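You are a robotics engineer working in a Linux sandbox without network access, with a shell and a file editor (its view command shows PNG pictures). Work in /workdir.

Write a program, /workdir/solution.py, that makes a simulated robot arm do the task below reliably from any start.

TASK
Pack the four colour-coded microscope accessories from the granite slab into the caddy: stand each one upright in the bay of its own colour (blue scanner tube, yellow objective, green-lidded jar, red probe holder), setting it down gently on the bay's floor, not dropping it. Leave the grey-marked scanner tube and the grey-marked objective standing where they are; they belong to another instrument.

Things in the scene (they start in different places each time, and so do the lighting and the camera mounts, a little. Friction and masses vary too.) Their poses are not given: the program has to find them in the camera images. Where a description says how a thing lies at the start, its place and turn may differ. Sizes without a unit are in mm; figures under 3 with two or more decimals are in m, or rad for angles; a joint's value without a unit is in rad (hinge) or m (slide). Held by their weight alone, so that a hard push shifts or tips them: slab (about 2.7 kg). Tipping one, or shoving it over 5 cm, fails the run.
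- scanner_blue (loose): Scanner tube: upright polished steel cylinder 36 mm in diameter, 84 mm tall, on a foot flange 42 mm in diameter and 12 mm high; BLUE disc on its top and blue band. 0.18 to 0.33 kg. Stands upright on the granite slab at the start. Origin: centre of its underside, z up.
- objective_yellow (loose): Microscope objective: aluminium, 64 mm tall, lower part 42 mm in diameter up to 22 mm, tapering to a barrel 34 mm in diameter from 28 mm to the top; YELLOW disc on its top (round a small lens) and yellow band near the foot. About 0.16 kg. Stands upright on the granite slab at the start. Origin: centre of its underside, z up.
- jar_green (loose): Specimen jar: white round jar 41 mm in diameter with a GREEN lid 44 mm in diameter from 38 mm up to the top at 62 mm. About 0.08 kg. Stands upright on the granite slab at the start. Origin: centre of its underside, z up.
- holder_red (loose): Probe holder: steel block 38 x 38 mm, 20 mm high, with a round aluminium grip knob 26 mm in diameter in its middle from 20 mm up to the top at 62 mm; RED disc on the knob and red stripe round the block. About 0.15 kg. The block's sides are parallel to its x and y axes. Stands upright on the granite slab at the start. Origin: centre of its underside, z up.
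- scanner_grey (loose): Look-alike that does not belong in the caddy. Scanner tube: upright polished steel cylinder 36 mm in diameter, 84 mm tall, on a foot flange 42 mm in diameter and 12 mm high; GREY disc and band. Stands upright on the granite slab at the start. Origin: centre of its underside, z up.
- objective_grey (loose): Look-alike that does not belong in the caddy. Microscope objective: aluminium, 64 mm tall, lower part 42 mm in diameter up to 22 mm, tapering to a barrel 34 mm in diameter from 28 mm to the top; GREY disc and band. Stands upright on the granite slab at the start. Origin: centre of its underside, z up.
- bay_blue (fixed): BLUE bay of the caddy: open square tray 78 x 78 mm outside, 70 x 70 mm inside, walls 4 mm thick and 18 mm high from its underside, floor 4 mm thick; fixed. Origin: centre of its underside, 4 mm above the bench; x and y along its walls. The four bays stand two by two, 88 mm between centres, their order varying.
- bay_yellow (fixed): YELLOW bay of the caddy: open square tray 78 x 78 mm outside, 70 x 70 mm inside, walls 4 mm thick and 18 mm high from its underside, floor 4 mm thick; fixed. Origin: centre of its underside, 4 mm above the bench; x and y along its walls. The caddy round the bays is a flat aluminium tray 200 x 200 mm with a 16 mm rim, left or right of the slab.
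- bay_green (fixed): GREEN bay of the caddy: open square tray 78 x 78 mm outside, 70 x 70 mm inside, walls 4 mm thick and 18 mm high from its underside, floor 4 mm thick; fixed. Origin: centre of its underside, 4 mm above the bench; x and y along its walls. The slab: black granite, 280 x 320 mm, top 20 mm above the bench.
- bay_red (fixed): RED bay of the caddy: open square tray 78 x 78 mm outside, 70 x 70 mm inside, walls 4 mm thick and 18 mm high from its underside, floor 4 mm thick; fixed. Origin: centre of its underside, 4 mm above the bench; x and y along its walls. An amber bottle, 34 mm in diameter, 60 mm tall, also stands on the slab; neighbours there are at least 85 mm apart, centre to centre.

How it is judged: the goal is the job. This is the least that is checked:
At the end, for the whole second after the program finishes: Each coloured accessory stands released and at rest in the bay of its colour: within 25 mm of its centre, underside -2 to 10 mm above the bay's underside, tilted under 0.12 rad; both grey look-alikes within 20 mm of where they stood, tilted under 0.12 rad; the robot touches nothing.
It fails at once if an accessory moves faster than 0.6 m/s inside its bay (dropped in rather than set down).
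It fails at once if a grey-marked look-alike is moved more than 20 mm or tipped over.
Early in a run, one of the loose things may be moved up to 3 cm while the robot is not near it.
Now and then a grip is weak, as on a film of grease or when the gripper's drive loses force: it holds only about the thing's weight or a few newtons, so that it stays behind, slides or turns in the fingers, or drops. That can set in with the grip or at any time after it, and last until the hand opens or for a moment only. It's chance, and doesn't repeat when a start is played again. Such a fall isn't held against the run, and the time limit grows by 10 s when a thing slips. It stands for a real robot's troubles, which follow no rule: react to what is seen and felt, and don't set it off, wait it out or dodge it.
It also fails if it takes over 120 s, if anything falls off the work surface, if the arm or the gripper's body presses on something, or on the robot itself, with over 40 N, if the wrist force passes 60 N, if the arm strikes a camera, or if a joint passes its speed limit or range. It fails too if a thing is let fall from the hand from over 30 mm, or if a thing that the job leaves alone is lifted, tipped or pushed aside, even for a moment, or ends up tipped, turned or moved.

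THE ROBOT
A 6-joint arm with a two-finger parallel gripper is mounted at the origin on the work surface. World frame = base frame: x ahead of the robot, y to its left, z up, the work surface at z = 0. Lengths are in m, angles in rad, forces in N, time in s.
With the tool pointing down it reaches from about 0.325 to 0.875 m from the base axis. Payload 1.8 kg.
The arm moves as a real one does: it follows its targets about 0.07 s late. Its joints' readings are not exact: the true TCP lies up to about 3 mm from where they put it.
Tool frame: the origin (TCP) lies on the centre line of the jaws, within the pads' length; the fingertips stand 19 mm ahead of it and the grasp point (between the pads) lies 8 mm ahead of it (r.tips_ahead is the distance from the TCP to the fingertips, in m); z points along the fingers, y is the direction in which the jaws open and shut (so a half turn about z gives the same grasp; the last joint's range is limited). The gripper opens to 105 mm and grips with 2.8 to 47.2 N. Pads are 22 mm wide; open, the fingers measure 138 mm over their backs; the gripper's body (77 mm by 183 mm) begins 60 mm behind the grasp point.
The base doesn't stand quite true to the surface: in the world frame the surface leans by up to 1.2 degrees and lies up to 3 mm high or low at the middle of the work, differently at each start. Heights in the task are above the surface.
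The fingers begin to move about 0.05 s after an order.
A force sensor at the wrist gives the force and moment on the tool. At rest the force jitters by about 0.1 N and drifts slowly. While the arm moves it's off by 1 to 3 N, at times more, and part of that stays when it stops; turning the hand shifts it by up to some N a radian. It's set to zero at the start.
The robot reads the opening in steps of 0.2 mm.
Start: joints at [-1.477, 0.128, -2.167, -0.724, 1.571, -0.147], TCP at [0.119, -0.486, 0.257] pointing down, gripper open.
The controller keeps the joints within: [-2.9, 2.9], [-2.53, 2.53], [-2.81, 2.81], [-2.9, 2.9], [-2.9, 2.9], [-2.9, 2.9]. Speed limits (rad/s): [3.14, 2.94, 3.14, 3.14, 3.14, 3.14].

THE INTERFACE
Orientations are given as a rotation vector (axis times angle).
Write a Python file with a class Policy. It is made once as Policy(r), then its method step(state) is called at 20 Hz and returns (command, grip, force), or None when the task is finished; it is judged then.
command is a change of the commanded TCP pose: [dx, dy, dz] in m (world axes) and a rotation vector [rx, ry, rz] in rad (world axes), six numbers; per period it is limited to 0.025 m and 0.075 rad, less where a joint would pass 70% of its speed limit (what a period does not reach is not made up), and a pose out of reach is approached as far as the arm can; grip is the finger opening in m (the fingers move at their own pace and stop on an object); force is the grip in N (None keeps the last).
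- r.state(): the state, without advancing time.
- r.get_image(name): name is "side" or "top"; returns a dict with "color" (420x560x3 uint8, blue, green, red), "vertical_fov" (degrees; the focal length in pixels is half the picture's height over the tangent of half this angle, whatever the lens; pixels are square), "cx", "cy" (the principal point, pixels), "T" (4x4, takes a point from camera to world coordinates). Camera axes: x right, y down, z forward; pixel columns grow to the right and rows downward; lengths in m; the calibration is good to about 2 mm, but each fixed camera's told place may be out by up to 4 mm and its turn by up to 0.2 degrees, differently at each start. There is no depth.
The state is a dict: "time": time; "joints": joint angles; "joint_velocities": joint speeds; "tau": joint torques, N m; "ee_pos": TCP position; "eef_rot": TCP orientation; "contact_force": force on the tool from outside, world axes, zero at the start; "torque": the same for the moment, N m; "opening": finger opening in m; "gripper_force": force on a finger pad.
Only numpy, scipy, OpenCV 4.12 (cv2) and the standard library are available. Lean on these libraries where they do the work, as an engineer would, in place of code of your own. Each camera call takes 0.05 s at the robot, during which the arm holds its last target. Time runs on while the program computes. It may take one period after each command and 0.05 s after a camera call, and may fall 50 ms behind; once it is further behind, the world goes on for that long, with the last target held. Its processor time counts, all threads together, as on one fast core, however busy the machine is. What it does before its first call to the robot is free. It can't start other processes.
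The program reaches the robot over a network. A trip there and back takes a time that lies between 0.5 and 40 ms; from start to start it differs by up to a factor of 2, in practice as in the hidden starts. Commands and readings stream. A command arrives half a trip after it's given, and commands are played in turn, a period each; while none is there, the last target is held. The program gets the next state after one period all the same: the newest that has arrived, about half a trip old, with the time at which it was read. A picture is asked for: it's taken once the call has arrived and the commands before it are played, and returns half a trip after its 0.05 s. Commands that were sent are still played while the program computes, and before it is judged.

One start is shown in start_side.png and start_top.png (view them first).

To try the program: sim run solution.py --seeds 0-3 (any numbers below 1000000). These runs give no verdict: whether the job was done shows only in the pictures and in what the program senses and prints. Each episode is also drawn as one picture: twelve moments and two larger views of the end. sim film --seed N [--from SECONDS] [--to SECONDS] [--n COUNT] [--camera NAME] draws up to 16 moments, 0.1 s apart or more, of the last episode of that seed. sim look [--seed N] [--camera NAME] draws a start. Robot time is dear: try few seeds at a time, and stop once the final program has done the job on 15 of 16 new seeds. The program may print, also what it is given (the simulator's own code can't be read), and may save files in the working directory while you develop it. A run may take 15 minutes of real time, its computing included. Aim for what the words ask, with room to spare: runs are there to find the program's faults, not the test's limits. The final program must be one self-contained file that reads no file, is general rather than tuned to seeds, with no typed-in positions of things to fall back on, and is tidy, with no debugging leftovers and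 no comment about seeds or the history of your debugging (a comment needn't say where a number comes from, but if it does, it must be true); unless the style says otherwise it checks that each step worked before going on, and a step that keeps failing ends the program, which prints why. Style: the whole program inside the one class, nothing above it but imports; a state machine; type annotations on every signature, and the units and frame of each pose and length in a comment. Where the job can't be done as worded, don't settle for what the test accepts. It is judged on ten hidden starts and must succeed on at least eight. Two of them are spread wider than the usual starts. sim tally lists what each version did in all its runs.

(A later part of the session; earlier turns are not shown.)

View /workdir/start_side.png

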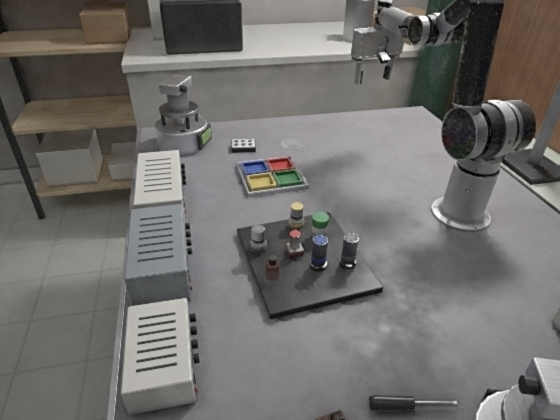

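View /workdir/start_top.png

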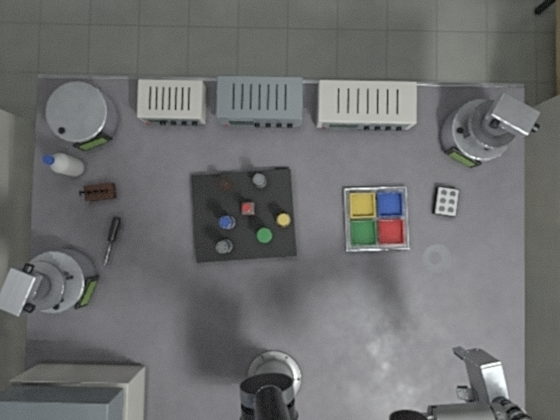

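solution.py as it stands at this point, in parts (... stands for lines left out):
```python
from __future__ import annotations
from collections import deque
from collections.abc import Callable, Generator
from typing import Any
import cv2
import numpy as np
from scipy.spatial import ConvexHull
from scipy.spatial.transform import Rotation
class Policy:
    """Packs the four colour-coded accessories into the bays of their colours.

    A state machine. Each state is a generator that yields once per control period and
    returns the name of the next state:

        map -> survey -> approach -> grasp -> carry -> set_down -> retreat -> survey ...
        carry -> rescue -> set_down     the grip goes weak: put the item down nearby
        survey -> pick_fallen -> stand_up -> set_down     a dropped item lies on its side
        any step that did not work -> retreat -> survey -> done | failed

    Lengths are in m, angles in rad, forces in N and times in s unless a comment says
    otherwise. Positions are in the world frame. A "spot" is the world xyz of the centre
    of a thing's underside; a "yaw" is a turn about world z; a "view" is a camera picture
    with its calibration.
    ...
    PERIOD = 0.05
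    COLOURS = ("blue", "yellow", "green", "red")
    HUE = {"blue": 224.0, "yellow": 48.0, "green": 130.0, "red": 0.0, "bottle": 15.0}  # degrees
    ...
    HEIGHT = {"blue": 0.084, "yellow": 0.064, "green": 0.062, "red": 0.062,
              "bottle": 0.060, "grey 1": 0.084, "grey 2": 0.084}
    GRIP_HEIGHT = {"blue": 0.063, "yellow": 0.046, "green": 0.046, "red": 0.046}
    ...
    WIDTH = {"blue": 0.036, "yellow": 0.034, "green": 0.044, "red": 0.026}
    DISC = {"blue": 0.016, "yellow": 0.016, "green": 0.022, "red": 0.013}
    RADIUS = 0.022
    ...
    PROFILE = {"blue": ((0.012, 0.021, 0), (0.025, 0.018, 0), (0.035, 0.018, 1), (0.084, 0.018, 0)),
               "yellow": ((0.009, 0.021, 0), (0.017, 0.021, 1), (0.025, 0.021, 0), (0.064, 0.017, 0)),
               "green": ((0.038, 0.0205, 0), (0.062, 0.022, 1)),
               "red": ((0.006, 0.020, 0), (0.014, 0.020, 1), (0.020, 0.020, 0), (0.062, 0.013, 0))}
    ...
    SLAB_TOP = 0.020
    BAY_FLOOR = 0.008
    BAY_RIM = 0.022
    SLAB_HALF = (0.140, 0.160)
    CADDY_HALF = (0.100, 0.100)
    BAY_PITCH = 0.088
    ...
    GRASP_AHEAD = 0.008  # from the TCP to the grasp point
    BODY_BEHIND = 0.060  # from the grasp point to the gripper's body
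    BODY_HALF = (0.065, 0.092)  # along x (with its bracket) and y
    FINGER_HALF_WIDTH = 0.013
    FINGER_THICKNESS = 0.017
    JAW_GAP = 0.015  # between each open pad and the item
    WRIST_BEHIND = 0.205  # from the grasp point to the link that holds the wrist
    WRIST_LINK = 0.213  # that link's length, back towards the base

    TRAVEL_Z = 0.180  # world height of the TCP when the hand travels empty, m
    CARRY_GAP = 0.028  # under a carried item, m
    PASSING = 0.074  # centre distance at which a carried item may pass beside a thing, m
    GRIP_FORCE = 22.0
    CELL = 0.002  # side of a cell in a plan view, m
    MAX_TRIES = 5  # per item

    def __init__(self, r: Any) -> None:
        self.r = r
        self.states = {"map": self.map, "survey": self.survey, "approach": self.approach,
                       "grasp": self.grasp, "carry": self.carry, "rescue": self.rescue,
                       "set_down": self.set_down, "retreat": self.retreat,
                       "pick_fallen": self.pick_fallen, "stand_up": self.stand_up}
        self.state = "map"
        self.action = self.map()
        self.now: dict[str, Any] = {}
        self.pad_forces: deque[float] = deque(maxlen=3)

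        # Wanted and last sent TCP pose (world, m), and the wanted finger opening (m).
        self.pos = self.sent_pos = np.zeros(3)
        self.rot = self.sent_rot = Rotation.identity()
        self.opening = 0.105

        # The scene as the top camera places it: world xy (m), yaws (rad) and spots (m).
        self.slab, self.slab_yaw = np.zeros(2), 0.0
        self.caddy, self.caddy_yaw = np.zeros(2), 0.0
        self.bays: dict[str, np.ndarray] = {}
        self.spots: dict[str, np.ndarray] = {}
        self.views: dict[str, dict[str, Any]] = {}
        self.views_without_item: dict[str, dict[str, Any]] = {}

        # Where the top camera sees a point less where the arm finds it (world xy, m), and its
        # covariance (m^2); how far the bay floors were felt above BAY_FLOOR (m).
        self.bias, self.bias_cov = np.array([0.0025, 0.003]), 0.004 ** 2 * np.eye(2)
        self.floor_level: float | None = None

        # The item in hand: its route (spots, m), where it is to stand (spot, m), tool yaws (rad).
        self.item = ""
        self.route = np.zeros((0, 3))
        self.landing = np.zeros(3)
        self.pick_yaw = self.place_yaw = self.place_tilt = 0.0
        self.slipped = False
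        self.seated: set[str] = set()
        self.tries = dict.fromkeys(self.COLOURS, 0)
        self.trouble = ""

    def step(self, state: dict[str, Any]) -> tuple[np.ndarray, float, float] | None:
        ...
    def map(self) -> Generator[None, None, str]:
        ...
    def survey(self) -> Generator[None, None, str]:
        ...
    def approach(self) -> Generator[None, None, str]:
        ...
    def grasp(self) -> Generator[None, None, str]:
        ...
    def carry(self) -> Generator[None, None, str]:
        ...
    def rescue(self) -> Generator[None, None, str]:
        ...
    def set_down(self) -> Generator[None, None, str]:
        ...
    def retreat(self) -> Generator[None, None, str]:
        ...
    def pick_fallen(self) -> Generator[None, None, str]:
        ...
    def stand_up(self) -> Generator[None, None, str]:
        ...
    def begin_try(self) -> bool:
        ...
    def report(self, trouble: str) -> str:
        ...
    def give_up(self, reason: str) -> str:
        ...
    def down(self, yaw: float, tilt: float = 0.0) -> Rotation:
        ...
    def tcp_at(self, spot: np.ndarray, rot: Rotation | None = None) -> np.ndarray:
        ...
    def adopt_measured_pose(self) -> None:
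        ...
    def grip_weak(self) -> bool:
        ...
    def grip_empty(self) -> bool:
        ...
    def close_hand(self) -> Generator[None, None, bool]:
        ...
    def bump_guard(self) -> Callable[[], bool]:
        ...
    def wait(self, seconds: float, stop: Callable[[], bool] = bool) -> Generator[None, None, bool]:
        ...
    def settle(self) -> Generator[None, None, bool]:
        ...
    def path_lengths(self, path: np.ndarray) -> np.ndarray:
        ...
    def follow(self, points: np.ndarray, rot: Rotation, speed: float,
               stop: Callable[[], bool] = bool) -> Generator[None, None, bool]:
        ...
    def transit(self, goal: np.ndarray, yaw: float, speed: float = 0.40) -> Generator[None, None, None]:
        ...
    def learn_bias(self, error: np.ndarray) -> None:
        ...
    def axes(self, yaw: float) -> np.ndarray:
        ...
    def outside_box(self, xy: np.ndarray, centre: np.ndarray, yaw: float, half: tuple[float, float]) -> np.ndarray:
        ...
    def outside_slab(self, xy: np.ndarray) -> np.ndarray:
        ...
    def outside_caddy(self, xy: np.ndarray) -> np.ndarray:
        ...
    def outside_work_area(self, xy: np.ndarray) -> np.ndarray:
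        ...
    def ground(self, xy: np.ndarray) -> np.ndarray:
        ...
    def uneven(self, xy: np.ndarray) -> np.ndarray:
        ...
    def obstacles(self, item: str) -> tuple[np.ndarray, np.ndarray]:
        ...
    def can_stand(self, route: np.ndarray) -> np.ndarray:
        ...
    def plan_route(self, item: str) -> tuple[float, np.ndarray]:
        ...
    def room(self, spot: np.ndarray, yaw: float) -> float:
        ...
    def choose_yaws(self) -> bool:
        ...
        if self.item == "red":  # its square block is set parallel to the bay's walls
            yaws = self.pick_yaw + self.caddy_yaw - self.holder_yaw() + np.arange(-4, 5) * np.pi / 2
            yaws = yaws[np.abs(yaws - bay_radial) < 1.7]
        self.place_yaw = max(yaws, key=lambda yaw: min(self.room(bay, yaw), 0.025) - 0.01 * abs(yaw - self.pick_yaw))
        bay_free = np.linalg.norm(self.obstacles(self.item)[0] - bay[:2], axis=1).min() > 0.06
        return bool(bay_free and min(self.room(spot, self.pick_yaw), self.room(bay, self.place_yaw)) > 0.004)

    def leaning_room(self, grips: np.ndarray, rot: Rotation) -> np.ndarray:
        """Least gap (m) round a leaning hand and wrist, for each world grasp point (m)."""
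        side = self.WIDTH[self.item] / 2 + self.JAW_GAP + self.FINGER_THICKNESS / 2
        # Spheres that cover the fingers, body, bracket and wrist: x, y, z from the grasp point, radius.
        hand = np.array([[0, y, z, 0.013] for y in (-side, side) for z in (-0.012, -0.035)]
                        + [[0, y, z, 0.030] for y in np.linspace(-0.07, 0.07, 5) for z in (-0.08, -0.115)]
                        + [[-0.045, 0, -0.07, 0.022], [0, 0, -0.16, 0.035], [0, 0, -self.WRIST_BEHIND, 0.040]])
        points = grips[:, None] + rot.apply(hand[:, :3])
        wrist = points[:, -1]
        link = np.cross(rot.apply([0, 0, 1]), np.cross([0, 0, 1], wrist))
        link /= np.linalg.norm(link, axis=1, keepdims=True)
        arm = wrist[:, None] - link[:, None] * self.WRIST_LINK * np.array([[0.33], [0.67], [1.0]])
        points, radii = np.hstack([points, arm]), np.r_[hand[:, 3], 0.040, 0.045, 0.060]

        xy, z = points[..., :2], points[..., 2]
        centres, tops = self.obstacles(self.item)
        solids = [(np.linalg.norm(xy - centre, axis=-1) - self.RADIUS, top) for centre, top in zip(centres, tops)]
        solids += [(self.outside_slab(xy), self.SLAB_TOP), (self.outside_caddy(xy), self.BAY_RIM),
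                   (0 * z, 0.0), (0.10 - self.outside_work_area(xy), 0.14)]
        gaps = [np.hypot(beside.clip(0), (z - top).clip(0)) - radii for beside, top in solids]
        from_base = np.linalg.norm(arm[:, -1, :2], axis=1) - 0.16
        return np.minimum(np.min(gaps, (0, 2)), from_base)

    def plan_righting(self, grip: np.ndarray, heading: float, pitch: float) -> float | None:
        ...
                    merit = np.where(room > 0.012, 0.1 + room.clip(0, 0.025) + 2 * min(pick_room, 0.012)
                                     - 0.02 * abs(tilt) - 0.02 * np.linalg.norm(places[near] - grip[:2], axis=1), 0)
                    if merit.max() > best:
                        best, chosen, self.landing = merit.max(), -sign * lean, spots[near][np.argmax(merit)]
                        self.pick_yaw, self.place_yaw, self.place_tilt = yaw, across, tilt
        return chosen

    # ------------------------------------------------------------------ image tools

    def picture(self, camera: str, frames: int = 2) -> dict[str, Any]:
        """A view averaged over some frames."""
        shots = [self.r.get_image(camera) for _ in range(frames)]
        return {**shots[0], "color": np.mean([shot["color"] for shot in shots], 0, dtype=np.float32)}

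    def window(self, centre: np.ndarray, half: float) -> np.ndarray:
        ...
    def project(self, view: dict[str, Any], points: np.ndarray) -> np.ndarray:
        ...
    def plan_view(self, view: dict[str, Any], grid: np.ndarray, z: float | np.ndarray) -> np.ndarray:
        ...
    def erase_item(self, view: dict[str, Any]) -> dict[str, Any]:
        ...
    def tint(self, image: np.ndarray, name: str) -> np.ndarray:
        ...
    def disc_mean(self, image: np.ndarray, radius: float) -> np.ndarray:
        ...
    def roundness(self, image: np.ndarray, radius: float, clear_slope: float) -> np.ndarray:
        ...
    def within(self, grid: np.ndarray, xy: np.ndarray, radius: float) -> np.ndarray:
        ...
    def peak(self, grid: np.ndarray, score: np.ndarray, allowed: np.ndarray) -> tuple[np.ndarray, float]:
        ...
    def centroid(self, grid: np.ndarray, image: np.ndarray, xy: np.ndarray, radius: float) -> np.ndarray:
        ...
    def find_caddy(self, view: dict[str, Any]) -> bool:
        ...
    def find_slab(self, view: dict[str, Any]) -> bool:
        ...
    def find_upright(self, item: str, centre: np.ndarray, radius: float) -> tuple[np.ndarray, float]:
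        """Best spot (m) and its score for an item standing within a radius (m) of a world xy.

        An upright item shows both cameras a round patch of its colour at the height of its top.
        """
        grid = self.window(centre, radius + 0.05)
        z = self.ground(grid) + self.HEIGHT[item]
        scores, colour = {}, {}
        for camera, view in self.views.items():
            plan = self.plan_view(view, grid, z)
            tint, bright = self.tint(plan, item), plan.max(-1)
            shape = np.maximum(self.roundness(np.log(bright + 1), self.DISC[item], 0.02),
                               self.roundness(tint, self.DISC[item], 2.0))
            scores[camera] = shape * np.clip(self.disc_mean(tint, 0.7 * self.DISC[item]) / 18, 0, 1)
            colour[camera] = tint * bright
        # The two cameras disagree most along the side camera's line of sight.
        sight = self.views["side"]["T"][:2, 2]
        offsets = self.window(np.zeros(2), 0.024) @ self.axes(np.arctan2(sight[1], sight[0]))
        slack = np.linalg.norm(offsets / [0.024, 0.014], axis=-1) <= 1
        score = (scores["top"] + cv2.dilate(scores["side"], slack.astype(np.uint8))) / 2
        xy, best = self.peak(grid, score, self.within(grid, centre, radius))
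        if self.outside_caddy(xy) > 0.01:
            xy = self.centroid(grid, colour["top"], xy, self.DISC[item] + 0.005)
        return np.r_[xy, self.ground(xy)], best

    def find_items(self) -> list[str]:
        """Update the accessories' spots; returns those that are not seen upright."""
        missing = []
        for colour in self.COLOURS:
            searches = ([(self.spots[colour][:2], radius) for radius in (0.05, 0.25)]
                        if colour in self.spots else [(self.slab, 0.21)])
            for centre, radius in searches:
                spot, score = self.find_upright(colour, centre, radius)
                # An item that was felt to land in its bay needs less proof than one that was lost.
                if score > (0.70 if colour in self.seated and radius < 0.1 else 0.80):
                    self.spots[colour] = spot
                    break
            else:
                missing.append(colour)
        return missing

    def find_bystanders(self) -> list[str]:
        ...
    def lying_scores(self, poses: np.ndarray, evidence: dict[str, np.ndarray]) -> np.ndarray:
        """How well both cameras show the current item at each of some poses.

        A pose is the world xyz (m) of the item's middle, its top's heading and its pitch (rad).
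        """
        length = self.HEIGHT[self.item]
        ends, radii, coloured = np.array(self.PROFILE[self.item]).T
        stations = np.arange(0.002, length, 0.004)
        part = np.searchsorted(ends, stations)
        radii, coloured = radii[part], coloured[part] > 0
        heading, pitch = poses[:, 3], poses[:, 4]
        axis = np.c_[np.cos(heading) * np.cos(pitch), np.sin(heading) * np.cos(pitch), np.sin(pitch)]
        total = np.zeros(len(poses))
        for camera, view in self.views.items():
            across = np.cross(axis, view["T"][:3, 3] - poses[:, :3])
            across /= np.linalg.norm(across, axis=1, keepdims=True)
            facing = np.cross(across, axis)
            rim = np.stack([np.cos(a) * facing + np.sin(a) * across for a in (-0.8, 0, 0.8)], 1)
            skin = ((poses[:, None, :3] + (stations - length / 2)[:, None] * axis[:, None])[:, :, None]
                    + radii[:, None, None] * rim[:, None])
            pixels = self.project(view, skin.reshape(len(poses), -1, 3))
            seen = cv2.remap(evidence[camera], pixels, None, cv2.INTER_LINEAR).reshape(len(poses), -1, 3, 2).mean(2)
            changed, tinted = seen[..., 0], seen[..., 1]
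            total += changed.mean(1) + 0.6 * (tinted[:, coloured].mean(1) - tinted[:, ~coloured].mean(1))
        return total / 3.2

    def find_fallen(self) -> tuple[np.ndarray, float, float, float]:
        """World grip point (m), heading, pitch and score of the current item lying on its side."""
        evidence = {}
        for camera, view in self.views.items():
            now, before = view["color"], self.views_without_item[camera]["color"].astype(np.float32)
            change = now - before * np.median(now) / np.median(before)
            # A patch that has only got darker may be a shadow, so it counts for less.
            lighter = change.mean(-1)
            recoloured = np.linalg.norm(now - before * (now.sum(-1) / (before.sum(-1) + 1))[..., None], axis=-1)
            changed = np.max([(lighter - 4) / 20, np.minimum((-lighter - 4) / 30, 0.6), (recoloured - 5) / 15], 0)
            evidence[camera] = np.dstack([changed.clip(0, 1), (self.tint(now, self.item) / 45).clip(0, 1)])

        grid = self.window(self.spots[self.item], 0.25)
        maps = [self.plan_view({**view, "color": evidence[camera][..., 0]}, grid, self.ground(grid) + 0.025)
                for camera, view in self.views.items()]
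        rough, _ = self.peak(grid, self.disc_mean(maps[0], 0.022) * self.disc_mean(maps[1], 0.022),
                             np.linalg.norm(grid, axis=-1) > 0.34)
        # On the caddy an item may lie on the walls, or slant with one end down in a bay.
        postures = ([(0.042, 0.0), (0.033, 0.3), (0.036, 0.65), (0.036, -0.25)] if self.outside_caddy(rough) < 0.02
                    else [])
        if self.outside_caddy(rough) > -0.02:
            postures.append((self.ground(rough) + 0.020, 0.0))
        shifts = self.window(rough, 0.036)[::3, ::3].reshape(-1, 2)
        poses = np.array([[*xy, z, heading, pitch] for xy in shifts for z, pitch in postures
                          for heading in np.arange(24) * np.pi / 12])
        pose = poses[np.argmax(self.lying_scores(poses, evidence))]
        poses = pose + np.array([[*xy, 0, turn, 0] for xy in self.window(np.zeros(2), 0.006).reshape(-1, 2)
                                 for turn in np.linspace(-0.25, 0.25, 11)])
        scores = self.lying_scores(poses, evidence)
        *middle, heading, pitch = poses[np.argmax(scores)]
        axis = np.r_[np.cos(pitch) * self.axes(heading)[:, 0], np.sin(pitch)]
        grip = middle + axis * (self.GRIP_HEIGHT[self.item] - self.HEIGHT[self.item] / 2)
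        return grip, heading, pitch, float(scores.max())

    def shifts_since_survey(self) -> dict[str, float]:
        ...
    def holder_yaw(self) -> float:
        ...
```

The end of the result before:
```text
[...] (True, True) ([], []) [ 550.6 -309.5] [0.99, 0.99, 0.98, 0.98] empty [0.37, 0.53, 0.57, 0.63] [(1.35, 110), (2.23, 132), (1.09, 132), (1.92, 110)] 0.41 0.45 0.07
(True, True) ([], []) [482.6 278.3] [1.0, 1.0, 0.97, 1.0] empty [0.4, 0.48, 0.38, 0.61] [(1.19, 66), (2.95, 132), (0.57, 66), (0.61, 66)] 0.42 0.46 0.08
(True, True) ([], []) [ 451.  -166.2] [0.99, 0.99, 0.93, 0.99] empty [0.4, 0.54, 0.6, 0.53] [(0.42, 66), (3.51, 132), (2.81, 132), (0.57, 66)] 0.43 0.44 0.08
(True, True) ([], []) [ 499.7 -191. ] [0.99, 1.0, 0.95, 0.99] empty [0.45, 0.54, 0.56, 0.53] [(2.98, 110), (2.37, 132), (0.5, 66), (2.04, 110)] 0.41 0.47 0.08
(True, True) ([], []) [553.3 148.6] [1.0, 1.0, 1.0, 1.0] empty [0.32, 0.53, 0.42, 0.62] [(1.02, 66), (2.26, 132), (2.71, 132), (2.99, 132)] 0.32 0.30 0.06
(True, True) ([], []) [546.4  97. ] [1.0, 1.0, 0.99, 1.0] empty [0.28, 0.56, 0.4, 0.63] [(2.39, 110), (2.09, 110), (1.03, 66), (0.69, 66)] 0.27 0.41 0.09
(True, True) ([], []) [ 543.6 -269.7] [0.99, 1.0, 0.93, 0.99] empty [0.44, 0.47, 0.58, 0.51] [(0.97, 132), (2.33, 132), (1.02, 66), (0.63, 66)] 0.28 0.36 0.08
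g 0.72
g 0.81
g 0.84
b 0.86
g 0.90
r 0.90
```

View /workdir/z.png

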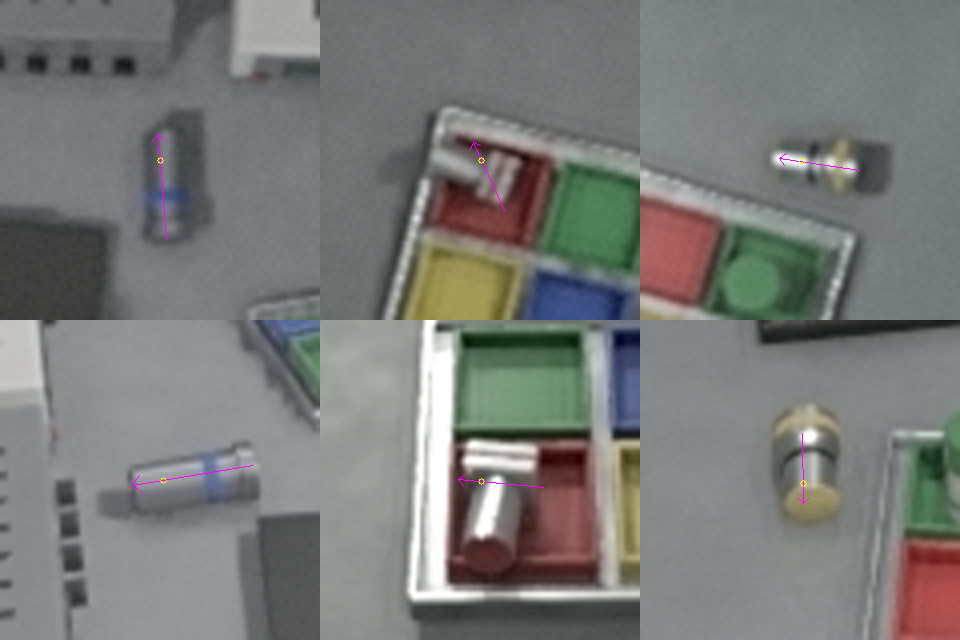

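```bash
cd /workdir; python3 - <<'E'
s=open('solution.py').read()
def rep(a,b,n=1):
    global s
    assert s.count(a)>=1,a
    s=s.replace(a,b)
rep("""reshape(len(poses), -1, 3, 2).mean(2)
            changed, tinted = seen[..., 0], seen[..., 1]
            total += changed.mean(1) + 0.6 * (tinted[:, coloured].mean(1) - tinted[:, ~coloured].mean(1))""","""reshape(len(poses), -1, 3, 3).mean(2)
            changed, tinted, newly_tinted = np.moveaxis(seen, -1, 0)
            total += changed.mean(1) + 0.6 * (newly_tinted[:, coloured].mean(1) - tinted[:, ~coloured].mean(1))""")
rep("""            evidence[camera] = np.dstack([changed.clip(0, 1), (self.tint(now, self.item) / 45).clip(0, 1)])
""","""            tinted = self.tint(now, self.item) / 45
            evidence[camera] = np.dstack([changed, tinted, tinted - self.tint(before, self.item) / 45]).clip(0, 1)
""")
rep("""        xy, best = self.peak(grid, score, self.within(grid, centre, radius))
""","""        score = np.maximum(score, scores["top"] - 0.1)  # glare can blind the side camera
        xy, best = self.peak(grid, score, self.within(grid, centre, radius))
""")
rep("""                # An item that was felt to land in its bay needs less proof than one that was lost.
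                if score > (0.70 if colour in self.seated and radius < 0.1 else 0.80):""","""                if score > (0.68 if felt_in_bay and radius < 0.1 else 0.80):""")
rep("""            for centre, radius in searches:
""","""            felt_in_bay = colour in self.seated and not (colour == self.item and self.slipped)
            for centre, radius in searches:
""")
rep("""back towards the base
""","""back towards the base
    ARM_OFFSET = 0.073  # of that link to the left of the base axis
""")
a=s.index("    def leaning_room(");b=s.index("    # ------------------------------------------------------------------ image tools")
s=s[:a]+'''    def arm_bearing(self, points: np.ndarray, to_left: float = 0.0) -> np.ndarray:
        """Yaw of the arm's plane when world points (m) lie `to_left` (m) of the wrist."""
        reach = np.linalg.norm(points[:, :2], axis=1)
        return np.arctan2(points[:, 1], points[:, 0]) - np.arcsin(((self.ARM_OFFSET + to_left) / reach).clip(-1, 1))

    def leaning_room(self, grips: np.ndarray, yaws: np.ndarray, tilt: float) -> np.ndarray:
        """Least gap (m) round a tilted hand and wrist, for each world grasp point (m) and yaw."""
        side = self.WIDTH[self.item] / 2 + self.JAW_GAP + self.FINGER_THICKNESS / 2
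        # Spheres on the fingers, the body's edges, bracket and wrist: tool xyz from the grasp point, radius.
        hand = np.array([[0, y, z, 0.013] for y in (-side, side) for z in (-0.012, -0.035)]
                        + [[x, y, z, 0.007] for x in (-0.018, 0.018) for z in (-0.065, -0.130)
                           for y in np.linspace(-0.087, 0.087, 9)]
                        + [[-0.045, 0, -0.075, 0.022], [0, 0, -0.16, 0.035], [0, 0, -self.WRIST_BEHIND, 0.040]])
        frames = np.array([self.down(yaw, tilt).as_matrix() for yaw in yaws])
        points = grips[:, None] + hand[:, :3] @ frames.transpose(0, 2, 1)
        plane = self.arm_bearing(points[:, -1])
        link = np.cross(frames[:, :, 2], np.c_[-np.sin(plane), np.cos(plane), 0 * plane])
        link *= self.WRIST_LINK / np.linalg.norm(link, axis=1, keepdims=True)
        points = np.hstack([points, points[:, -1:] - link[:, None] * np.array([[0.33], [0.67], [1.0]])])
        radii = np.r_[hand[:, 3], 0.040, 0.045, 0.060]

        xy, z = points[..., :2], points[..., 2]
        clutter = max(0.10, self.outside_work_area(self.spots[self.item][:2]) + 0.05)
        solids = [(np.linalg.norm(xy - centre, axis=-1) - self.RADIUS, top)
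                  for centre, top in zip(*self.obstacles(self.item))]
        solids += [(self.outside_slab(xy), self.SLAB_TOP), (self.outside_caddy(xy), self.BAY_RIM),
                   (0 * z, 0.0), (clutter - self.outside_work_area(xy), 0.14)]
        gaps = [np.hypot(beside.clip(0), (z - top).clip(0)) - radii for beside, top in solids]
        return np.minimum(np.min(gaps, (0, 2)), np.linalg.norm(xy[:, -1], axis=1) - 0.17)

    def plan_righting(self, grip: np.ndarray, heading: float, pitch: float) -> float | None:
        """Choose how to stand a lying item up; returns the hand's tilt for the pick, None if none fits.

        `grip` is the world point (m) to grip it at; its top points to `heading`, `pitch` above level.
        The hand picks it leaning one way and puts it down leaning the other way, across the arm.
        """
        places = self.window((self.slab + self.caddy) / 2, 0.36)[::15, ::15].reshape(-1, 2)
        reach = np.linalg.norm(places, axis=1)
        apart = np.linalg.norm(places[:, None] - self.obstacles(self.item)[0], axis=-1).min(1)
        places = places[(reach > 0.39) & (reach < 0.70) & (apart > 0.085) & (self.outside_work_area(places) < -0.02)
                        & (np.abs(self.outside_slab(places)) > 0.04) & (self.outside_caddy(places) > 0.045)]
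        if not len(places):
            return None
        spots = np.c_[places, self.ground(places)]
        best, chosen = 0.0, None
        for sign, yaw in ((1, heading), (-1, heading + np.pi)):
            if abs(np.angle(np.exp(1j * yaw) / complex(*grip[:2]))) > 2.3:
                continue
            for lean in np.radians([45, 35, 25, 12, 0]):
                pick_room = self.leaning_room(grip[None], np.array([yaw]), -sign * lean)[0]
                # What the hand cannot turn, the item makes up by rocking onto its base.
                needed = np.pi / 2 - pitch - lean
                tilt = min(needed, np.radians(70))
                if pick_room < 0.003 or needed - tilt > np.radians(21):
                    continue
                for left in (1, -1):
                    yaws = self.arm_bearing(spots, left * self.WRIST_BEHIND * np.sin(tilt)) + sign * left * np.pi / 2
                    room = self.leaning_room(spots + [0, 0, self.GRIP_HEIGHT[self.item]], yaws, sign * tilt)
                    merit = (room > 0.010) * (0.2 + room.clip(0, 0.025) + 3 * min(pick_room, 0.010) - 0.03 * needed
                                              - 0.02 * np.linalg.norm(places - grip[:2], axis=1))
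                    pick = np.argmax(merit)
                    if merit[pick] > best:
                        best, chosen, self.landing = merit[pick], -sign * lean, spots[pick]
                        self.pick_yaw, self.place_yaw, self.place_tilt = yaw, yaws[pick], sign * tilt
        return chosen

'''+s[b:]
open('solution.py','w').write(s)
E
python3 t7.py 5197830960 5197794969 5197795008
cat > fault.txt <<'E'

_Logged = Policy
class Policy(_Logged):
    def __init__(s, r):
        super().__init__(r); s._rng=np.random.default_rng(); s._t0=None; s._prev=None; s._righted=set(); s._pref=FORCE or str(s._rng.choice(s.COLOURS))
    def plan_route(s,c):
        k,r=super().plan_route(c); return k-100*(c==s._pref),r
    def step(s, st):
        out=super().step(st)
        if out is None: return None
        t=st['time']
        if s.state!=s._prev:
            if s.state in('retreat','approach'): _pk.dump({'log':s._log,'im':s._im,'bays':s.bays},open('data/r_%s.pkl'%s._id,'wb'))
            if s.state=='pick_fallen': print('   plan',s.spots[s.item].round(3),s.landing.round(3),np.degrees([s.pick_yaw,s.place_yaw,s.place_tilt]).round())
            if s.state=='stand_up': s._righted.add(s.item)
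            if s.state=='approach' and s.item in s._righted: print('   UPRIGHT again',t,s.spots[s.item].round(3),s.landing.round(3)); return None
            if s.state=='carry': s._f=s._rng.uniform(.1,.85); s._t0=None; s._arm=True
        s._prev=s.state
        if s.state=='carry' and s._arm:
            al=s.path_lengths(s.route[:,:2]);k=np.argmin(np.linalg.norm(s.route[:,:2]-s.pos[:2],axis=1))
            if al[k]>s._f*al[-1]: s._arm=False; s._t0=t; print('   INJECT drop',s.item,round(t,1),st['ee_pos'].round(3),'ground',s.ground(st['ee_pos'][:2]),'uneven',s.uneven(st['ee_pos'][:2]))
        if s._t0 is not None and t<s._t0+0.25: return out[0],s.WIDTH[s.item]+0.002,2.8
        return out
E
for p in "40 green" "41 yellow" "42 blue" "43 red"; do set -- $p; (cat solution.py wrap.txt; echo "FORCE='$2'"; cat fault.txt) > devf.py; sim run devf.py --seeds $1; done
```

View /workdir/z.png

```text
5197830960 blue up 0.80 [ 0.732 -0.066  0.02 ] 0.1 0.0 score 0.56 lean -0.0 [ 0.365 -0.207  0.   ] [   5.73  -102.965   70.   ] 0.20 0.01
5197794969 red up 0.73 [0.647 0.345 0.045] 1.36 0.65 score 0.57 lean -0.6108652381980153 [0.578 0.135 0.   ] [77.865 89.931 17.758] 0.36 0.07
5197795008 yellow up 0.74 [0.635 0.107 0.02 ] 1.41 0.0 score 0.63 lean None [0. 0. 0.] [0. 0. 0.] 0.20 0.02
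seed 40: ran (16.06 s, 0.62 s of it while the program computed)
  peaks (forces smoothed over 0.04 s; joint_speed as a share of its limit): {'wrist_N': 2.31, 'joint_speed': 0.24}
  printed:
    log 635746
       INJECT drop green 10.3 [0.644 0.011 0.105] ground 0.0 uneven False
     10.4 s  the grip on green is failing
     10.8 s  green slid out of the fingers
     14.7 s  green lies on its side
    Stopped: green lies where the hand has no room to stand it up.
seed 40 drawn, picture: /workdir/pics/film_29_40.png
1 run
seed 41: ran (38.14 s, 0.47 s of it while the program computed)
  peaks (forces smoothed over 0.04 s; joint_speed as a share of its limit): {'wrist_N': 12.46, 'joint_speed': 0.38}
  printed:
    log 656060
       INJECT drop yellow 9.2 [0.412 0.049 0.185] ground 0.02 uneven False
      9.3 s  the grip on yellow is failing
      9.7 s  yellow slid out of the fingers
     15.9 s  the fingers met something above yellow
     22.0 s  the fingers met something above yellow
     28.1 s  the fingers met something above yellow
     34.2 s  the fingers met something above yellow
    Stopped: yellow failed 5 times; last: the fingers met something above yellow.
seed 41 drawn, picture: /workdir/pics/film_30_41.png
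1 run
seed 42: ran (51.55 s, 0.36 s of it while the program computed)
  peaks (forces smoothed over 0.04 s; joint_speed as a share of its limit): {'wrist_N': 11.12, 'joint_speed': 0.31}
  printed:
    log 23271
       INJECT drop blue 10.2 [0.653 0.023 0.12 ] ground 0.02 uneven True
     10.2 s  the grip on blue is failing
       INJECT drop blue 22.1 [ 0.562 -0.074  0.12 ] ground 0.0 uneven True
     22.1 s  the grip on blue is failing
     22.5 s  blue slid out of the fingers
     30.6 s  the fingers did not close on blue
     38.9 s  the fingers did not close on blue
     47.1 s  the fingers did not close on blue
    Stopped: blue failed 5 times; last: the fingers did not close on blue.
seed 42 drawn, picture: /workdir/pics/film_31_42.png
1 run
seed 43: ran (37.91 s, 0.7 s of it while the program computed)
  peaks (forces smoothed over 0.04 s; joint_speed as a share of its limit): {'wrist_N': 5.22, 'joint_speed': 0.51}
  printed:
    log 963293
       INJECT drop red 9.0 [0.623 0.091 0.165] ground 0.02 uneven False
      9.0 s  the grip on red is failing
      9.4 s  red slid out of the fingers
     12.9 s  red lies on its side
       plan [ 0.706 -0.068  0.   ] [ 0.687 -0.039  0.   ] [ 465. -116.  -70.]
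       UPRIGHT again 36.5917 [ 0.673 -0.063  0.   ] [ 0.687 -0.039  0.   ]
seed 43 drawn, picture: /workdir/pics/film_32_43.png
1 run
```

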